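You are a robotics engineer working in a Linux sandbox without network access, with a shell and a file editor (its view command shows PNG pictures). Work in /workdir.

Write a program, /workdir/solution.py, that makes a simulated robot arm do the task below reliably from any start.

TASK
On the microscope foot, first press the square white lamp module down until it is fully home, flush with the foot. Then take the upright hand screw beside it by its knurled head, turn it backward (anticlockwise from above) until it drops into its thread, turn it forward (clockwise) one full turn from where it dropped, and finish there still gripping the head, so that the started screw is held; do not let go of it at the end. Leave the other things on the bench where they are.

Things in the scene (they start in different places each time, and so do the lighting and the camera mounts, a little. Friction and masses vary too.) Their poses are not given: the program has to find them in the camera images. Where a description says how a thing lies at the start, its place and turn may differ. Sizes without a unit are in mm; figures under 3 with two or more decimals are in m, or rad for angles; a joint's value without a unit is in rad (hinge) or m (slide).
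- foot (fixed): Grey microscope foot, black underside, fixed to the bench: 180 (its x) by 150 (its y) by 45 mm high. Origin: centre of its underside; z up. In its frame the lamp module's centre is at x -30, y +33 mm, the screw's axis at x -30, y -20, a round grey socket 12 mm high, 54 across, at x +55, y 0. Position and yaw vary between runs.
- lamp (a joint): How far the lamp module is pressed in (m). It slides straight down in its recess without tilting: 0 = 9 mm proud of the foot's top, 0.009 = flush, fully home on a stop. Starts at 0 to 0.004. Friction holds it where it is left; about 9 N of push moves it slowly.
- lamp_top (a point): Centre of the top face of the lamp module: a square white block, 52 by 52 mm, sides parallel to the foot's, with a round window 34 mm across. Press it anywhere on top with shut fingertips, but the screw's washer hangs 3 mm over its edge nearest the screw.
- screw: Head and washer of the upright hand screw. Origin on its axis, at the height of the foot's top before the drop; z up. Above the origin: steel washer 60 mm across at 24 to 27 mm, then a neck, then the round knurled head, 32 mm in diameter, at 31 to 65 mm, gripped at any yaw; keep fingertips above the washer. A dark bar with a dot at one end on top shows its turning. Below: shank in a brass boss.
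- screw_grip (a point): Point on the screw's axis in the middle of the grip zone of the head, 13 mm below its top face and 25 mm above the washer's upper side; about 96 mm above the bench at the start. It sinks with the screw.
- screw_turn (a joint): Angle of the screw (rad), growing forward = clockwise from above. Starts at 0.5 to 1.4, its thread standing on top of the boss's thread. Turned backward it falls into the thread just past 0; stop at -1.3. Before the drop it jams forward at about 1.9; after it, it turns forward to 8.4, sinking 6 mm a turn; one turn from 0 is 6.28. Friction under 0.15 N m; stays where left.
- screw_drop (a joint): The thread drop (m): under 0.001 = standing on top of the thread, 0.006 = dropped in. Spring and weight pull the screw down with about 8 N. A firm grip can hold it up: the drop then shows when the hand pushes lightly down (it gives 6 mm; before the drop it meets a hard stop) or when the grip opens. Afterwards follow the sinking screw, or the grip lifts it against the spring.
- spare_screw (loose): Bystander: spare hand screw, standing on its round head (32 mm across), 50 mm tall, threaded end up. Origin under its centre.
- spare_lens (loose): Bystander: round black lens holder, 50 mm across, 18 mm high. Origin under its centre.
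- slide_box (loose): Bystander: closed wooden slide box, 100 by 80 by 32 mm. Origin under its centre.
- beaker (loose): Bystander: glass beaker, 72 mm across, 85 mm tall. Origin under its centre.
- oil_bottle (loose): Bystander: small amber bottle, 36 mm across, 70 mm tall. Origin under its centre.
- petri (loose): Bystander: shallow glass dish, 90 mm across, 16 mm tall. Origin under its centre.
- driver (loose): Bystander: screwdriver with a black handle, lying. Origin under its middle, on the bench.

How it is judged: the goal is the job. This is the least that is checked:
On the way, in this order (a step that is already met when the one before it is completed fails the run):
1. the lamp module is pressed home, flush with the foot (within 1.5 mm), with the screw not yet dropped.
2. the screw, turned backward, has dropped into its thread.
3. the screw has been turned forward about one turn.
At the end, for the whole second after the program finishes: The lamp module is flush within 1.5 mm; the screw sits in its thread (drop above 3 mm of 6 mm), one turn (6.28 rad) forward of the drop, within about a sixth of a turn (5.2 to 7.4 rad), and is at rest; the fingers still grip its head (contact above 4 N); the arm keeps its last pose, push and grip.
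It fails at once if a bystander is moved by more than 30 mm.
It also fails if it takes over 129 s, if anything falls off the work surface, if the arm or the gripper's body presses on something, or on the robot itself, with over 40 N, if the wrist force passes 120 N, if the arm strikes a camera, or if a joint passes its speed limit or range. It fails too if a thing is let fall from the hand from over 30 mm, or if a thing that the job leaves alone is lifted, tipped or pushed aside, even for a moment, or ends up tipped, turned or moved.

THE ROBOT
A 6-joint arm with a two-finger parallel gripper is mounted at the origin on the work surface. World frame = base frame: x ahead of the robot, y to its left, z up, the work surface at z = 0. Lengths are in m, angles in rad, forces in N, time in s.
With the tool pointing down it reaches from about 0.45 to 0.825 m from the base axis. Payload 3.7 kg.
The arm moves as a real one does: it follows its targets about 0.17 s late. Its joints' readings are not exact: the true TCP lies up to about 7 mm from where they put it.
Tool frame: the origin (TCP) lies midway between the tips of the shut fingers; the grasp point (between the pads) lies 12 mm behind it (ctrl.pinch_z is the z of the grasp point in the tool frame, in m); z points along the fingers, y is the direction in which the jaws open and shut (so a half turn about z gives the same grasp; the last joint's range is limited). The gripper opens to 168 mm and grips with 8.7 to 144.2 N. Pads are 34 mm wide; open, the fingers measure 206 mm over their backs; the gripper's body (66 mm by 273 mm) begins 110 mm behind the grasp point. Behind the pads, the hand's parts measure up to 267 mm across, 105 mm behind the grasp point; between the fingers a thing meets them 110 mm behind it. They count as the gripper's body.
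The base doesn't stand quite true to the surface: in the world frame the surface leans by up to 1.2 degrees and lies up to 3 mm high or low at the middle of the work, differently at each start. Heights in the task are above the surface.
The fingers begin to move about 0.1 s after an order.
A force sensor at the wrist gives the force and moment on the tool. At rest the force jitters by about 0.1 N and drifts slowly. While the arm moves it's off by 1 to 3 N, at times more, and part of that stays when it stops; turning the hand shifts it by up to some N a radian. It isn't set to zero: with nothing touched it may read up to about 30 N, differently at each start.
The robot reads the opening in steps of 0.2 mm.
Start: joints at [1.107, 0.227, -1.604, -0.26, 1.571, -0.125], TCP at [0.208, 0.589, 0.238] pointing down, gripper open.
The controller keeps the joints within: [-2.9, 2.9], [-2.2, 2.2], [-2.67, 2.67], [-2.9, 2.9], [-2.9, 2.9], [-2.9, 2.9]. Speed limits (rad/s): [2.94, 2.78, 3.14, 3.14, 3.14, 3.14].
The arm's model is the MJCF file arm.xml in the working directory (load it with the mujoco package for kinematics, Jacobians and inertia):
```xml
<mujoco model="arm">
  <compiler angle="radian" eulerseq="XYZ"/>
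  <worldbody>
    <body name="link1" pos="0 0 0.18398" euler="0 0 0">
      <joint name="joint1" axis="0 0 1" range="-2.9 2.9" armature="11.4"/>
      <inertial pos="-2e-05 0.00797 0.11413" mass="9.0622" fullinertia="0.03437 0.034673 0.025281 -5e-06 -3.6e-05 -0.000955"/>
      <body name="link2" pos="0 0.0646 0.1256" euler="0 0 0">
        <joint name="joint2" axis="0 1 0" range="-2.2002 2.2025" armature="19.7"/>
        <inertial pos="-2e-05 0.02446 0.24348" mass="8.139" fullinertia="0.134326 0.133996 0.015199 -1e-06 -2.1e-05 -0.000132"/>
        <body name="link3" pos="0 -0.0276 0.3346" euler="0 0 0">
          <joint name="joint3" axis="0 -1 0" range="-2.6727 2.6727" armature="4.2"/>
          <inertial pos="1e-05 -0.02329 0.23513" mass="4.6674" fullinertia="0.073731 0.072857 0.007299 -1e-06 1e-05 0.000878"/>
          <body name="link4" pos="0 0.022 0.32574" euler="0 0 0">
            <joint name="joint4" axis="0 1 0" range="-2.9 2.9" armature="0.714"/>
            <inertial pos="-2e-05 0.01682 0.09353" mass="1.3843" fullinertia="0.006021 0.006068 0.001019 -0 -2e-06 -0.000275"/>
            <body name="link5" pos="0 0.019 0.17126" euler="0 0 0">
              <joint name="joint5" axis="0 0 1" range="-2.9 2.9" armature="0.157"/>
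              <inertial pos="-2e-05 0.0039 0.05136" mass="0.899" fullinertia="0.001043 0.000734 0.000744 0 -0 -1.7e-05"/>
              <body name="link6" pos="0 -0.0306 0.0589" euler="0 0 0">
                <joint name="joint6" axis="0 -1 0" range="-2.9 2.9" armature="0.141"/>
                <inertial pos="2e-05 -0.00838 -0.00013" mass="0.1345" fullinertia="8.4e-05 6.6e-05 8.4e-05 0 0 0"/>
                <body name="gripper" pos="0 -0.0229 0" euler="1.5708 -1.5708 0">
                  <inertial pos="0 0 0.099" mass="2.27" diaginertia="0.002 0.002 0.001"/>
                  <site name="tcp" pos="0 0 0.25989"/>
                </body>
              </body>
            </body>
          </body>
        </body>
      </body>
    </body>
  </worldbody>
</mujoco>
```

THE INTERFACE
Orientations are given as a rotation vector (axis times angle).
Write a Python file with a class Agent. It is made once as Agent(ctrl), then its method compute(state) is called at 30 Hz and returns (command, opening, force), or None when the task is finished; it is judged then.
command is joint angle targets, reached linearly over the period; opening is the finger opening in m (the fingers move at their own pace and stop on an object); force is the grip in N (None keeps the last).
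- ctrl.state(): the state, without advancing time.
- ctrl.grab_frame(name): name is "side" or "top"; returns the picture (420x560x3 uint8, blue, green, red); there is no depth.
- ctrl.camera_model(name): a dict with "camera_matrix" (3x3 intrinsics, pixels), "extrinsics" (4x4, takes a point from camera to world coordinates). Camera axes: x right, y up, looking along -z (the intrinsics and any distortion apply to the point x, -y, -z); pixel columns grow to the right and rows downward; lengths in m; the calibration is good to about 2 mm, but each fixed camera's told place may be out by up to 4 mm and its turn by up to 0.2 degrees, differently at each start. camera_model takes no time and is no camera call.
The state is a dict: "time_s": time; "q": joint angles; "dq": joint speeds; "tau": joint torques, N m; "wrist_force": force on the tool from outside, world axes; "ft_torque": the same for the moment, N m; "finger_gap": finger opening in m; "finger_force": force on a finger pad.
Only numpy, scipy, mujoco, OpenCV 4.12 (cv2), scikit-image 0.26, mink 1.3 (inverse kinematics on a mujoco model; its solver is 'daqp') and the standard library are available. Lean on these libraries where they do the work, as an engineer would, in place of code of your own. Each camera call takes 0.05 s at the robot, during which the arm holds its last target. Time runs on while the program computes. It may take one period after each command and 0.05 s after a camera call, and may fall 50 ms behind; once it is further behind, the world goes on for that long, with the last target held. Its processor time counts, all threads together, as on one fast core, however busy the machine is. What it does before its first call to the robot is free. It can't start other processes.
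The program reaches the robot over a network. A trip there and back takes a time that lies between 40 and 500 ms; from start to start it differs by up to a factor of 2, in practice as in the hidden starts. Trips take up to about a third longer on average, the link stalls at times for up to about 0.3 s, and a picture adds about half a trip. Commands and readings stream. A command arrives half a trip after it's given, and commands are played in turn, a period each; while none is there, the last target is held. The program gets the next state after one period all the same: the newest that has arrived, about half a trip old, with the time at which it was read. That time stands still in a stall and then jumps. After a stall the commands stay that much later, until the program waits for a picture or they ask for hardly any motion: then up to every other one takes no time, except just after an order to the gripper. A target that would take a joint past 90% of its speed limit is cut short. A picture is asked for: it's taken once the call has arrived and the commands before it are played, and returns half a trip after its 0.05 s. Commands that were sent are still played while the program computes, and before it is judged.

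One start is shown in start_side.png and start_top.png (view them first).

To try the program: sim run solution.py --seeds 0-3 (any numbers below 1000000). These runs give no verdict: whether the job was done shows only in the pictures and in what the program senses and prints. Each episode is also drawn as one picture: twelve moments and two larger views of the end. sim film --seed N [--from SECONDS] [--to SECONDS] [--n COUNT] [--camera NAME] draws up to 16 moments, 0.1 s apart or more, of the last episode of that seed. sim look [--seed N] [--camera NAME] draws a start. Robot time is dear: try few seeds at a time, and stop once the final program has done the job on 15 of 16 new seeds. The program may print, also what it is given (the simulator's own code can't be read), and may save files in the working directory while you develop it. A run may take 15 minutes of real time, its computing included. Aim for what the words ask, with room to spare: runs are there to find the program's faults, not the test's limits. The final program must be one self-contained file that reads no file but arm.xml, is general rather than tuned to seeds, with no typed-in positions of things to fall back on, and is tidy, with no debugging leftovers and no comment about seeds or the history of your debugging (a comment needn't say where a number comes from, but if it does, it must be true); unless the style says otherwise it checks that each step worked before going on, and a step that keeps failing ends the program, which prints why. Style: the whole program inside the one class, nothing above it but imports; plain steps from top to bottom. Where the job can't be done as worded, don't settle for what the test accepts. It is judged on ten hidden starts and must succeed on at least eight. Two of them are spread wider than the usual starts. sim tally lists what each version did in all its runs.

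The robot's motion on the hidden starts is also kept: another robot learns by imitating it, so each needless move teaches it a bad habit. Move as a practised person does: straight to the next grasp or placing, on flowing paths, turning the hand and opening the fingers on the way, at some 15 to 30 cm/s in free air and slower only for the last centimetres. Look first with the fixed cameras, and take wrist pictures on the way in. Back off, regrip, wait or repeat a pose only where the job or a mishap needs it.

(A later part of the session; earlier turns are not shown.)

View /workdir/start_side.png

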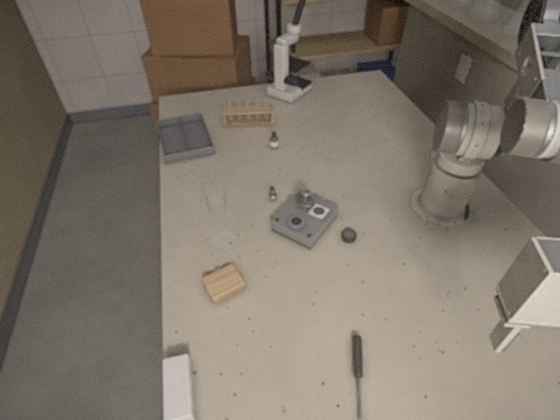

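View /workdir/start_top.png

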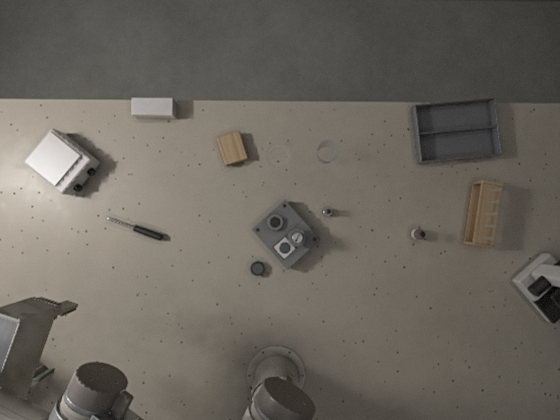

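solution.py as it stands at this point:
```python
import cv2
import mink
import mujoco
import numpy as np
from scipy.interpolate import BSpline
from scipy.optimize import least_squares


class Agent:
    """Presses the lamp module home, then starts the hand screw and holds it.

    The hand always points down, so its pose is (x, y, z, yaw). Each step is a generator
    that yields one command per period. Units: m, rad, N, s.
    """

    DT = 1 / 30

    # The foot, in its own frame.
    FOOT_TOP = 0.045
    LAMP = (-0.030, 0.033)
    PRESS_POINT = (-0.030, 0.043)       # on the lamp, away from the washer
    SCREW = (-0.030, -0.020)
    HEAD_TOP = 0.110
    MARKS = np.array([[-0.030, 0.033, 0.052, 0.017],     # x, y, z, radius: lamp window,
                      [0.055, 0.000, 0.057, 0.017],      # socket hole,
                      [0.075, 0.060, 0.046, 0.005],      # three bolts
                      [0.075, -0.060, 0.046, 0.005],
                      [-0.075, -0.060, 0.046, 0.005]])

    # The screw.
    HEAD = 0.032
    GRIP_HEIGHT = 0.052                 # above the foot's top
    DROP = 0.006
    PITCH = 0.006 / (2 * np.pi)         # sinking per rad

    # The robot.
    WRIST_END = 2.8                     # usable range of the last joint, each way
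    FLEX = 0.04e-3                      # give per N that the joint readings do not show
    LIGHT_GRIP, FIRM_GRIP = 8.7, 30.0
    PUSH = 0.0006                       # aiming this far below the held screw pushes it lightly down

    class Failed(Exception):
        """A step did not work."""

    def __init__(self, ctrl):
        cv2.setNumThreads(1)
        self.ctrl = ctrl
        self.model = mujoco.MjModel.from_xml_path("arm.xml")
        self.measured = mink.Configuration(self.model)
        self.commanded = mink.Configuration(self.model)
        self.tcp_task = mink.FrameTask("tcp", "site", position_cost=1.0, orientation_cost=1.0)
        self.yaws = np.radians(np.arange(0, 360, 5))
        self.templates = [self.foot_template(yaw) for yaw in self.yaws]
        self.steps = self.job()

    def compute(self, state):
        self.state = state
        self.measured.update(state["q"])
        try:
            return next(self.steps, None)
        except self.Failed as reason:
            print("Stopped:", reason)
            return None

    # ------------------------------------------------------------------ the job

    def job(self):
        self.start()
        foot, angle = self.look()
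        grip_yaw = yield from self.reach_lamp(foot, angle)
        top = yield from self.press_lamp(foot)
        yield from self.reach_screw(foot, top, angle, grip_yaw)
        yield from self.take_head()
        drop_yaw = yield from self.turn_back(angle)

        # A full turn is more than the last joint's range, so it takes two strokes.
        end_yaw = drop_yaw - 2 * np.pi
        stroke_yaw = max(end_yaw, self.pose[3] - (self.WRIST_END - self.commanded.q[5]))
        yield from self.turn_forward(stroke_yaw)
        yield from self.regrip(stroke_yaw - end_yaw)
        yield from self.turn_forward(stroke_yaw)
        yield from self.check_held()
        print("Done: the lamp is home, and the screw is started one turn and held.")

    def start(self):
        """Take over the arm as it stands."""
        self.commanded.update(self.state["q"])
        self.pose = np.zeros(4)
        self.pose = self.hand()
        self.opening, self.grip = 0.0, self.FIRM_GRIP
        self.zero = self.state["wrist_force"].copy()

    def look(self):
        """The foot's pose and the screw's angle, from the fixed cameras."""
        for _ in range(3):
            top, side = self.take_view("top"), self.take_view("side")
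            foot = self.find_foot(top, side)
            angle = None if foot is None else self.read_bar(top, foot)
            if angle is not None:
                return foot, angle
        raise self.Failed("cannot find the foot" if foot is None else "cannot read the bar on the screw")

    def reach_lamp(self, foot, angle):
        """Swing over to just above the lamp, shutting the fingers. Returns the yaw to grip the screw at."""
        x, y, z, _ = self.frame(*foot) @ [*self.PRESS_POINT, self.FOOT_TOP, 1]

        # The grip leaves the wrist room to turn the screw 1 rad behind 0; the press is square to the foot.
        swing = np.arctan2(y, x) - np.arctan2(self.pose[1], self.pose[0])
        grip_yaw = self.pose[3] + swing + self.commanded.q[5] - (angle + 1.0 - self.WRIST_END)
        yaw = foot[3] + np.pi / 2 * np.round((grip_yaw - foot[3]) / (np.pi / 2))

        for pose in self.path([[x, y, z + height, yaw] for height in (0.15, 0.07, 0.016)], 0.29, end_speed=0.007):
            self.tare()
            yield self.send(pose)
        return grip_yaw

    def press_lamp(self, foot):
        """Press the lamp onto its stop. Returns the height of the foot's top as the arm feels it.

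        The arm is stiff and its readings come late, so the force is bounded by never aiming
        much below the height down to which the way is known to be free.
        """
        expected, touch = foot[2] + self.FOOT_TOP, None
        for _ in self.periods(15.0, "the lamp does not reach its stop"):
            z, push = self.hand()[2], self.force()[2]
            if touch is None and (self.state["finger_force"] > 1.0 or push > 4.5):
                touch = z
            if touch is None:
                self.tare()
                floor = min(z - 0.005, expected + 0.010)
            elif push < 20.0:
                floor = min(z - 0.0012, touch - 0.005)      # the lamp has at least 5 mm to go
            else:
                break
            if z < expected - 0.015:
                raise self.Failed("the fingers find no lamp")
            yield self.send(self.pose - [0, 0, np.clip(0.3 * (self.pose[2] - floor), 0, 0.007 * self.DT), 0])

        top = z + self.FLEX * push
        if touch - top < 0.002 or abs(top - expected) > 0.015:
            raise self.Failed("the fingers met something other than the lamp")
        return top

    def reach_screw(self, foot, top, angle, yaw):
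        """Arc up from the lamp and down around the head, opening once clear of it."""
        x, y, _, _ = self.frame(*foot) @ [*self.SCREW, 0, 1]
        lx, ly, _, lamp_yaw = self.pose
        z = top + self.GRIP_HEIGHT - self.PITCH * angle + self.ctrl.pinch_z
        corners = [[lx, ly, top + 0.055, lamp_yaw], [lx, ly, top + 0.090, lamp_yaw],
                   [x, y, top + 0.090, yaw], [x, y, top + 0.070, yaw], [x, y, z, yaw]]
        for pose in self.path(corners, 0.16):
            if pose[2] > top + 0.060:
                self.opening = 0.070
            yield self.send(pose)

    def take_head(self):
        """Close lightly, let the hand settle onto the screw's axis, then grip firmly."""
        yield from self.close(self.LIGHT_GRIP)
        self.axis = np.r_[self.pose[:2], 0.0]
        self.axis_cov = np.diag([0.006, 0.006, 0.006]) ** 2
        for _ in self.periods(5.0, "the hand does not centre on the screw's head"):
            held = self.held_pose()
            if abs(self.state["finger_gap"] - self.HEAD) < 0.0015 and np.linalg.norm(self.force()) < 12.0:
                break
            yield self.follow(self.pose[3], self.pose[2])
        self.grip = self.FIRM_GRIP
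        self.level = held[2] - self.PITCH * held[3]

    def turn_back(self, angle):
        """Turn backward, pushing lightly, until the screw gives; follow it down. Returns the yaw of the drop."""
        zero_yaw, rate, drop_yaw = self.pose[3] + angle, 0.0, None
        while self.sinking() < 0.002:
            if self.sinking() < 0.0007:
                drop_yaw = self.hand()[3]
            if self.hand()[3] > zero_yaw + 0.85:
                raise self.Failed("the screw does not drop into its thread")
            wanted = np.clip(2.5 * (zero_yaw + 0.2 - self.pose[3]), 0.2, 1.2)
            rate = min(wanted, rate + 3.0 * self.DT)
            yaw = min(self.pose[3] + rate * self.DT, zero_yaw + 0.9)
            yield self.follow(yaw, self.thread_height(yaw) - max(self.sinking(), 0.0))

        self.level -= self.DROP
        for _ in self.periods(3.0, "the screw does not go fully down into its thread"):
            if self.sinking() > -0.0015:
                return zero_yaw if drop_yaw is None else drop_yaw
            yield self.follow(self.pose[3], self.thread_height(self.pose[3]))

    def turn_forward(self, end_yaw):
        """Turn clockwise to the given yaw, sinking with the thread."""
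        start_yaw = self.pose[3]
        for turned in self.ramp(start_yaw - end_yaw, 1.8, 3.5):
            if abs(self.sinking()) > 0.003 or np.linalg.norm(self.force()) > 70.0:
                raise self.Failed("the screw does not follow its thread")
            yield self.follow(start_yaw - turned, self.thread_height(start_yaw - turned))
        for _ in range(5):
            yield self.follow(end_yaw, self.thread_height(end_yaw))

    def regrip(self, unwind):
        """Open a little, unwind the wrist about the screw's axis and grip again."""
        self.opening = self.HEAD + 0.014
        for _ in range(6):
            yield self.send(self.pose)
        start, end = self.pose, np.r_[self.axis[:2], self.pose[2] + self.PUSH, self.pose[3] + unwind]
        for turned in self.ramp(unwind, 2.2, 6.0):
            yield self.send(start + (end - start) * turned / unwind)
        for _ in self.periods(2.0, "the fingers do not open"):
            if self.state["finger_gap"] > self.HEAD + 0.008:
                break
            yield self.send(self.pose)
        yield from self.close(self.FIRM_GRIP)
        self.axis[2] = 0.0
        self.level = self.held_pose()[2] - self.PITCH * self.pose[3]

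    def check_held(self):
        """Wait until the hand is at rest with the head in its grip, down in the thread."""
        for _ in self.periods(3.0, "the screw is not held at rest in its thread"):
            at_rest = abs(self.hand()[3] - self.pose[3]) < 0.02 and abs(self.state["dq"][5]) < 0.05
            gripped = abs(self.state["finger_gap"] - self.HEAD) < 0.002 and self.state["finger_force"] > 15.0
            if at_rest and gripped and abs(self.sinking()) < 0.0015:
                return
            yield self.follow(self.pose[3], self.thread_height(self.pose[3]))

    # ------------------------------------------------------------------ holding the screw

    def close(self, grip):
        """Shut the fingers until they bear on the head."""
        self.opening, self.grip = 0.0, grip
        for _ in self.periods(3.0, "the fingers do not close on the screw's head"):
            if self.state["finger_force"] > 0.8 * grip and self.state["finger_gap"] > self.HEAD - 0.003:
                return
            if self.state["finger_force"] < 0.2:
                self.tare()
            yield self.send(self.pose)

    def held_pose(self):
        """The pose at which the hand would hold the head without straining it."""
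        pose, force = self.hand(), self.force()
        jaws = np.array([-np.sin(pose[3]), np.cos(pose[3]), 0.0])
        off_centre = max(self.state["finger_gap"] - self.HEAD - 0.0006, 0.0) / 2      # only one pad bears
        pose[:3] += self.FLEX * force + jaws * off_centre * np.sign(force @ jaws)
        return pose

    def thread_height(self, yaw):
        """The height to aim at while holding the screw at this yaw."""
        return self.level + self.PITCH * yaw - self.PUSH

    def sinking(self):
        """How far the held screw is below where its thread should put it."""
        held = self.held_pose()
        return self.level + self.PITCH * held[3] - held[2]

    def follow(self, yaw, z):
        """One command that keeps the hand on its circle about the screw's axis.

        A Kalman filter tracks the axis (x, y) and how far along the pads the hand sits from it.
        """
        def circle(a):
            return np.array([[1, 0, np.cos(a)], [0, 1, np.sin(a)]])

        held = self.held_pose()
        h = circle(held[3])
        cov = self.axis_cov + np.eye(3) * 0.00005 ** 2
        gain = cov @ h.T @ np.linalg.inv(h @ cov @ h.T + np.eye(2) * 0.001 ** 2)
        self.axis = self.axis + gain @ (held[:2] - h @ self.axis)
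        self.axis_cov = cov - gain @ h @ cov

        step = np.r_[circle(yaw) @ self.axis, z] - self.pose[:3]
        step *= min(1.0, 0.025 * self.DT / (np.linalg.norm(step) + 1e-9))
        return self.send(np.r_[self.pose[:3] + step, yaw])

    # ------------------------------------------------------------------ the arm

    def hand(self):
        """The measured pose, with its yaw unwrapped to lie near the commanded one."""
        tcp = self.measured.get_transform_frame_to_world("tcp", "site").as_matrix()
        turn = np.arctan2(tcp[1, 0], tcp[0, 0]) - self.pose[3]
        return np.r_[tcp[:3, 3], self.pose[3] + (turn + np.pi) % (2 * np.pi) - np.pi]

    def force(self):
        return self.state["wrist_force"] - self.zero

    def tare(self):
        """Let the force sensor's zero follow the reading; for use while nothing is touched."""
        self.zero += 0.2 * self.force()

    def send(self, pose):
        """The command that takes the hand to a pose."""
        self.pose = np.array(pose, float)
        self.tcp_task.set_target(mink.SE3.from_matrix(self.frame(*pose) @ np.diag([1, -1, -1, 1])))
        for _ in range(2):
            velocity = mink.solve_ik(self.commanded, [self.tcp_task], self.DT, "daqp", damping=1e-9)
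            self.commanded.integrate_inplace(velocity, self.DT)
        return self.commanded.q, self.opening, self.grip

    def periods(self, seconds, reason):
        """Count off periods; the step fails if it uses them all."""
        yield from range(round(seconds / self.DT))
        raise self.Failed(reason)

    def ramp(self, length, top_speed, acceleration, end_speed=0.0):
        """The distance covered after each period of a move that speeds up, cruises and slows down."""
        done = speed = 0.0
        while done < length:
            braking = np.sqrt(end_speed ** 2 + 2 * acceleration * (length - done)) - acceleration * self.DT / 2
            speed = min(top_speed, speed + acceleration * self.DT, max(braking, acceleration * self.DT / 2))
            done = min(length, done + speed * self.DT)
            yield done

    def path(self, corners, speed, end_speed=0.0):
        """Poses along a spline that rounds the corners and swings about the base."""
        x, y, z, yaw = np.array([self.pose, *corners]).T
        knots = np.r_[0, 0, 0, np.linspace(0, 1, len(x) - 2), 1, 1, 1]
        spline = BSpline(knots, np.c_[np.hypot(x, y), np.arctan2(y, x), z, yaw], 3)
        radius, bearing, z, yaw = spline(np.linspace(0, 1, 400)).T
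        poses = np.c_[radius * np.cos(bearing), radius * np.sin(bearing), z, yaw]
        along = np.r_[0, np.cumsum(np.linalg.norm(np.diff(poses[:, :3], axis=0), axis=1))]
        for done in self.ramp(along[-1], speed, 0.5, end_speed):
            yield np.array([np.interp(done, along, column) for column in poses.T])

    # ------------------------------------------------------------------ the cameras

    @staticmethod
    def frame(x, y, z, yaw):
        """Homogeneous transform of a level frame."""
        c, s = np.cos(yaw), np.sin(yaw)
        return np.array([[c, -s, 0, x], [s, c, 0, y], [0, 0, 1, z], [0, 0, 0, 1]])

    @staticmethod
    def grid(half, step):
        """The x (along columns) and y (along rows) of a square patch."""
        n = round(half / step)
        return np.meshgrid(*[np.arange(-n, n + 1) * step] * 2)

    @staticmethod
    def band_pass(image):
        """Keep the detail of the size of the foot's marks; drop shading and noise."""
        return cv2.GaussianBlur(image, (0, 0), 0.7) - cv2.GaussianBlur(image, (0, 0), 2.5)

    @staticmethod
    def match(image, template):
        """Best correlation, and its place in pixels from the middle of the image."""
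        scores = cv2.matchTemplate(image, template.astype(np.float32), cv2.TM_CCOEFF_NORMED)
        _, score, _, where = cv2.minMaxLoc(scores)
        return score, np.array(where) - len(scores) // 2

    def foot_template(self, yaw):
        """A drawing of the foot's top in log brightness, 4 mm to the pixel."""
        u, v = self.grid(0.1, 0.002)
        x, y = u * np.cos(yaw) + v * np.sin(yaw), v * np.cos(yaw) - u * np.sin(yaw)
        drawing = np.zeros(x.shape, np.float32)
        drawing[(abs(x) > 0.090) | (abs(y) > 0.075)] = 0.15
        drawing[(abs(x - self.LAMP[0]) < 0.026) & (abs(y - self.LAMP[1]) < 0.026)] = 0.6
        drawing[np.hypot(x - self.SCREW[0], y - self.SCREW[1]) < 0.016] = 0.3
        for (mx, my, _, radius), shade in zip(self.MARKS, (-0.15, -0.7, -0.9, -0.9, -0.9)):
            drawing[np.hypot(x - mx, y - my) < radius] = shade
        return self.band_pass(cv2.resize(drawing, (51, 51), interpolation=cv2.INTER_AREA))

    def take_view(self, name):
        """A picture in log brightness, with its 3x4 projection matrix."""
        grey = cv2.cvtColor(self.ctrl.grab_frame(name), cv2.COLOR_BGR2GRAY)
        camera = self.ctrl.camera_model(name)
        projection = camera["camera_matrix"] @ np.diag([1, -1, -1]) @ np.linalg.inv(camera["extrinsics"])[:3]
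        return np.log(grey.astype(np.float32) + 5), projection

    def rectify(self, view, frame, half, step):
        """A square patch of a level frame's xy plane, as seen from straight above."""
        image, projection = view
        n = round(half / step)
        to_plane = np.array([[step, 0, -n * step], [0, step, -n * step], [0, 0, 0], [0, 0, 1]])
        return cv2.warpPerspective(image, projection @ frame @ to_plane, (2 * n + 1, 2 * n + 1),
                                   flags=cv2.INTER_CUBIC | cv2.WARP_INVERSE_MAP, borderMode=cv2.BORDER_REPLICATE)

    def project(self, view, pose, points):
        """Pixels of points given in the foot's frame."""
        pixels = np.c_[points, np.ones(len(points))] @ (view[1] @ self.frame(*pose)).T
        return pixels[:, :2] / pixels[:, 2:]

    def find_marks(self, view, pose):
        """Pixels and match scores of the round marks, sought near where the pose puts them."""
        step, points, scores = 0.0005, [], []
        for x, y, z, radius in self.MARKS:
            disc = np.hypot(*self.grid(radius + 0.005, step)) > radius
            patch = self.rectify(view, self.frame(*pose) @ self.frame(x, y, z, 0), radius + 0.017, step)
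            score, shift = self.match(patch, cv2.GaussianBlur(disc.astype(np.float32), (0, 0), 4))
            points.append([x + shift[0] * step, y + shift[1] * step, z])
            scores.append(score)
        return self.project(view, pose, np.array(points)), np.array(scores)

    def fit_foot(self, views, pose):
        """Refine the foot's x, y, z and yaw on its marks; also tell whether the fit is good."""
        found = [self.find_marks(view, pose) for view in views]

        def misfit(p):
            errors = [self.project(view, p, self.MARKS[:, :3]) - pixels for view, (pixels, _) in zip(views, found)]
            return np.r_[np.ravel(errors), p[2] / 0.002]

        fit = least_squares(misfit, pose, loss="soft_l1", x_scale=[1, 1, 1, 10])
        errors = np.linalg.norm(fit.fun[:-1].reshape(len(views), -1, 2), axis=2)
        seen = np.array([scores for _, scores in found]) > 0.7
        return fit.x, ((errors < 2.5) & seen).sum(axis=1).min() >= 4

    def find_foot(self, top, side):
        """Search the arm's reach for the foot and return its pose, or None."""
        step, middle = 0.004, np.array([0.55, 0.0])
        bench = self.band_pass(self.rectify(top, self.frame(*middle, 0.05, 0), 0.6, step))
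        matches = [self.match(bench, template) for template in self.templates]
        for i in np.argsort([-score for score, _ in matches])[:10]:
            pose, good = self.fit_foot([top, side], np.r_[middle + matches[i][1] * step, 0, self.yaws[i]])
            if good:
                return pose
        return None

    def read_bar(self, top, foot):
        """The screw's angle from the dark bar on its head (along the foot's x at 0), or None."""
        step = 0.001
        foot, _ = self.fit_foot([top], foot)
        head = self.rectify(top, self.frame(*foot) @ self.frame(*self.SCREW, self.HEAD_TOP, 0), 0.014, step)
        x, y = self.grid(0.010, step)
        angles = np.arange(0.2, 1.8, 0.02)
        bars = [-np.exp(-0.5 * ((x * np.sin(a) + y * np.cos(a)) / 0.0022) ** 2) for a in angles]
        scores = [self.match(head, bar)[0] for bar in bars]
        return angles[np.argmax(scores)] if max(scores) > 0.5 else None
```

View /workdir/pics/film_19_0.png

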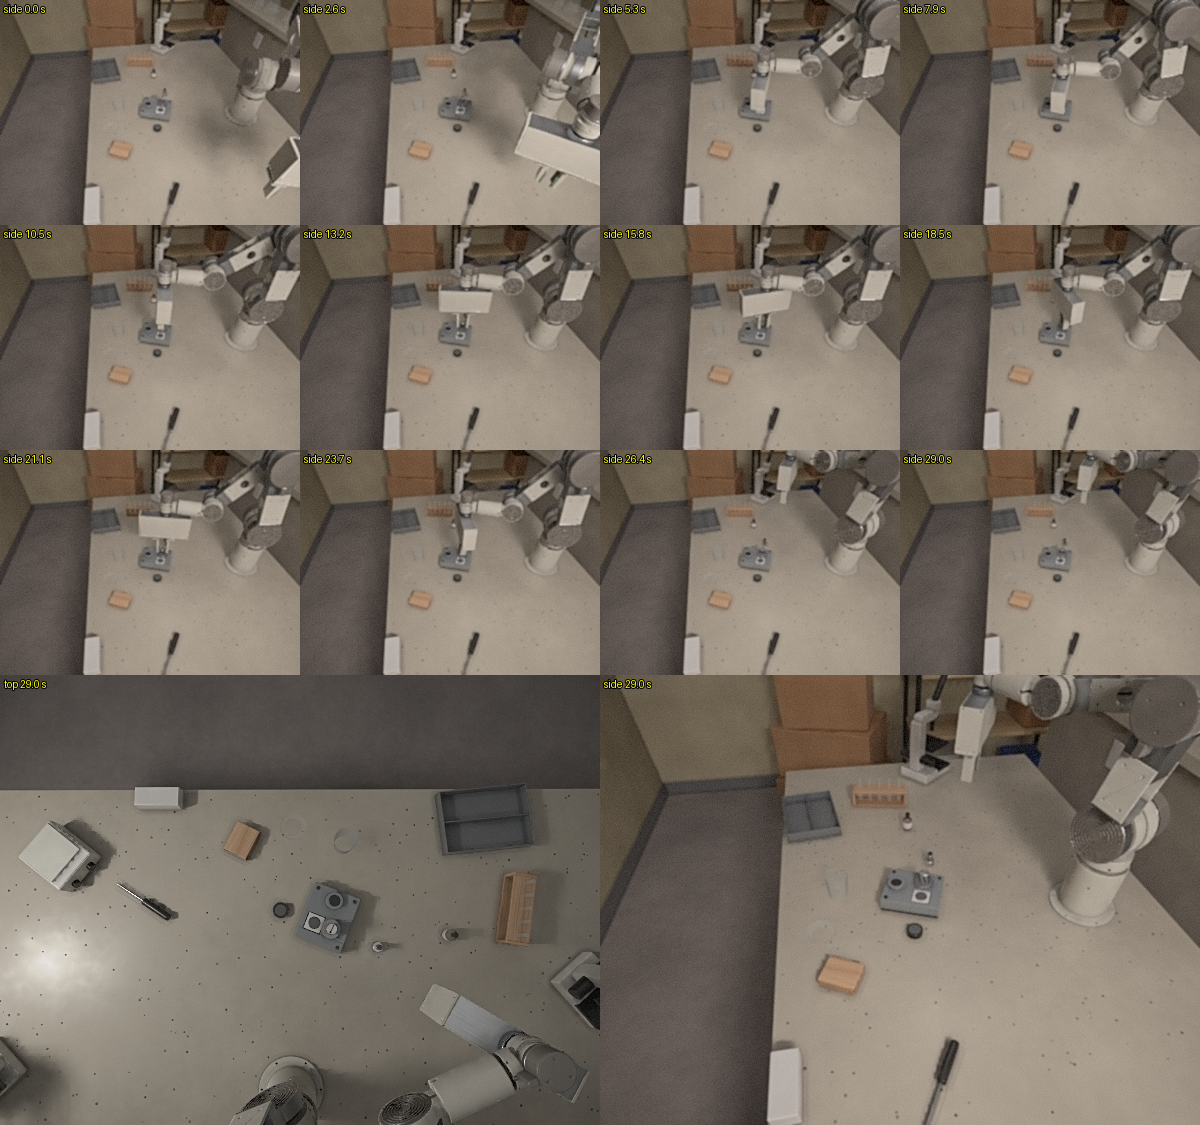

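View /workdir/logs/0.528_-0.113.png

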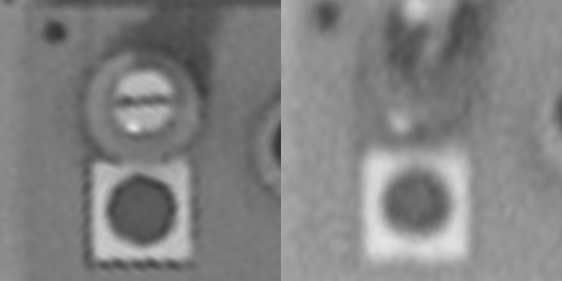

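```bash
cd /workdir; python - <<'E'
s=open('solution.py').read()
s=s.replace("0.2, 1.2)\n            rate = min(wanted, rate + 3.0 * self.DT)","0.25, 1.1)\n            rate = min(wanted, rate + 0.7 * self.DT)      # a gentle start, while the axis is still unsure")
s=s.replace("z - 0.0012","z - 0.001").replace("(0.15, 0.07, 0.016)","(0.15, 0.11, 0.06, 0.016)")
s=s.replace("if self.sinking() < 0.0007","if self.sinking() < 0.0012")
open('solution.py','w').write(s)
E
sed -i 's/np.clip(np.exp(np.hstack(ims))\*1.2,0,255))/np.clip(np.exp(np.hstack(ims))*1.2,0,255).astype(np.uint8))/' dev/wrap.txt
cat solution.py dev/wrap.txt > dev/t.py; sim run dev/t.py --seeds 1-4
cat > dev/fit.py <<'E'
import pickle,glob,numpy as np
np.set_printoptions(suppress=True,linewidth=200,precision=3)
for f in sorted(glob.glob('logs/*.pkl')):
    L=pickle.load(open(f,'rb'));k=next(i for i,l in enumerate(L) if l['tag']=='regrip')
    S=[l for l in L[:k] if l['finger_force']>27 and l['tag'][:4]=='turn']
    P=np.array([l['hand'] for l in S]);F=np.array([l['F'] for l in S]);a=np.arctan2(P[0,1],P[0,0]);R=np.array([[np.cos(a),np.sin(a),0],[-np.sin(a),np.cos(a),0],[0,0,1]])
    p=P[:,:3]@R.T*1e3;F=F@R.T;y=P[:,3]-a;o=np.ones(len(y));z=0*o
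    A=np.vstack([np.c_[o,z,np.cos(y),-F[:,0],-F[:,2],z],np.c_[z,o,np.sin(y),z,z,-F[:,1]]]);b=np.r_[p[:,0],p[:,1]];x=np.linalg.lstsq(A,b,rcond=None)[0]
    j=np.argmax(y);B=np.c_[o,-F[:,0],-F[:,2]][j+20:];w=np.linalg.lstsq(B,(p[:,2]-.955*y)[j+20:],rcond=None)[0]
    print(f,x[2:],np.std(A@x-b).round(2),w[1:])
E
python dev/fit.py
```

```text
seed 1: ran (27.78 s, 0.36 s of it while the program computed)
  peaks (forces smoothed over 0.04 s; joint_speed as a share of its limit): {'wrist_N': 45.35, 'joint_speed': 0.68}
  printed:
    top err -5.0
    bar 0.50 drop at -0.03 reversed at -0.25
    Done: the lamp is home, and the screw is started one turn and held.
    t 21.4 axis err [-1.5 -7.1] peakF {'reach_lam': 3, 'press_lam': 24, 'reach_scr': 46, 'take_head': 28, 'turn_back': 27, 'turn_forw': 25, 'regrip': 9, 'check_hel': 10}
    end F [-4.7 -2.1  8.5] gap 0.031652 pad 30.0 sink -0.09
    FINAL angle 6.25 score 0.96
    log 0.489_0.268 yaw 0.77
seed 2: ran (20.76 s, 0.11 s of it while the program computed)
  peaks (forces smoothed over 0.04 s; joint_speed as a share of its limit): {'wrist_N': 40.6, 'joint_speed': 0.33}
  printed:
    top err 0.4
    log 0.578_-0.119 yaw 5.71
    Stopped: the hand does not centre on the screw's head
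seed 3: ran (34.3 s, 0.36 s of it while the program computed)
  peaks (forces smoothed over 0.04 s; joint_speed as a share of its limit): {'wrist_N': 37.04, 'joint_speed': 0.68}
  printed:
    top err -5.3
    bar 0.64 drop at 0.08 reversed at -0.40
    Done: the lamp is home, and the screw is started one turn and held.
    t 27.1 axis err [-5.2  0.6] peakF {'reach_lam': 2, 'press_lam': 24, 'reach_scr': 37, 'take_head': 27, 'turn_back': 22, 'turn_forw': 25, 'regrip': 22, 'check_hel': 17}
    end F [-8.9 -0.4  9.5] gap 0.031652 pad 29.9 sink -0.19
    FINAL angle 6.29 score 0.93
    log 0.586_-0.124 yaw 0.31
seed 4: ran (18.63 s, 0.22 s of it while the program computed)
  peaks (forces smoothed over 0.04 s; joint_speed as a share of its limit): {'wrist_N': 38.18, 'joint_speed': 0.25}
  printed:
    top err 0.9
    log 0.556_-0.077 yaw 5.38
    Stopped: the hand does not centre on the screw's head
seed 1 drawn, picture: /workdir/pics/film_23_1.png
seed 2 drawn, picture: /workdir/pics/film_23_2.png
seed 3 drawn, picture: /workdir/pics/film_23_3.png
seed 4 drawn, picture: /workdir/pics/film_23_4.png
4 run
logs/0.489_0.268.pkl [7.205 0.083 0.058 0.01 ] 0.26 [-0.036  0.01 ]
logs/0.528_-0.113.pkl [8.813 0.095 0.052 0.041] 0.54 [-0.026  0.011]
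Traceback (most recent call last):
  File "/workdir/dev/fit.py", line 4, in <module>
    L=pickle.load(open(f,'rb'));k=next(i for i,l in enumerate(L) if l['tag']=='regrip')
                                  ~~~~^^^^^^^^^^^^^^^^^^^^^^^^^^^^^^^^^^^^^^^^^^^^^^^^^
StopIteration
```

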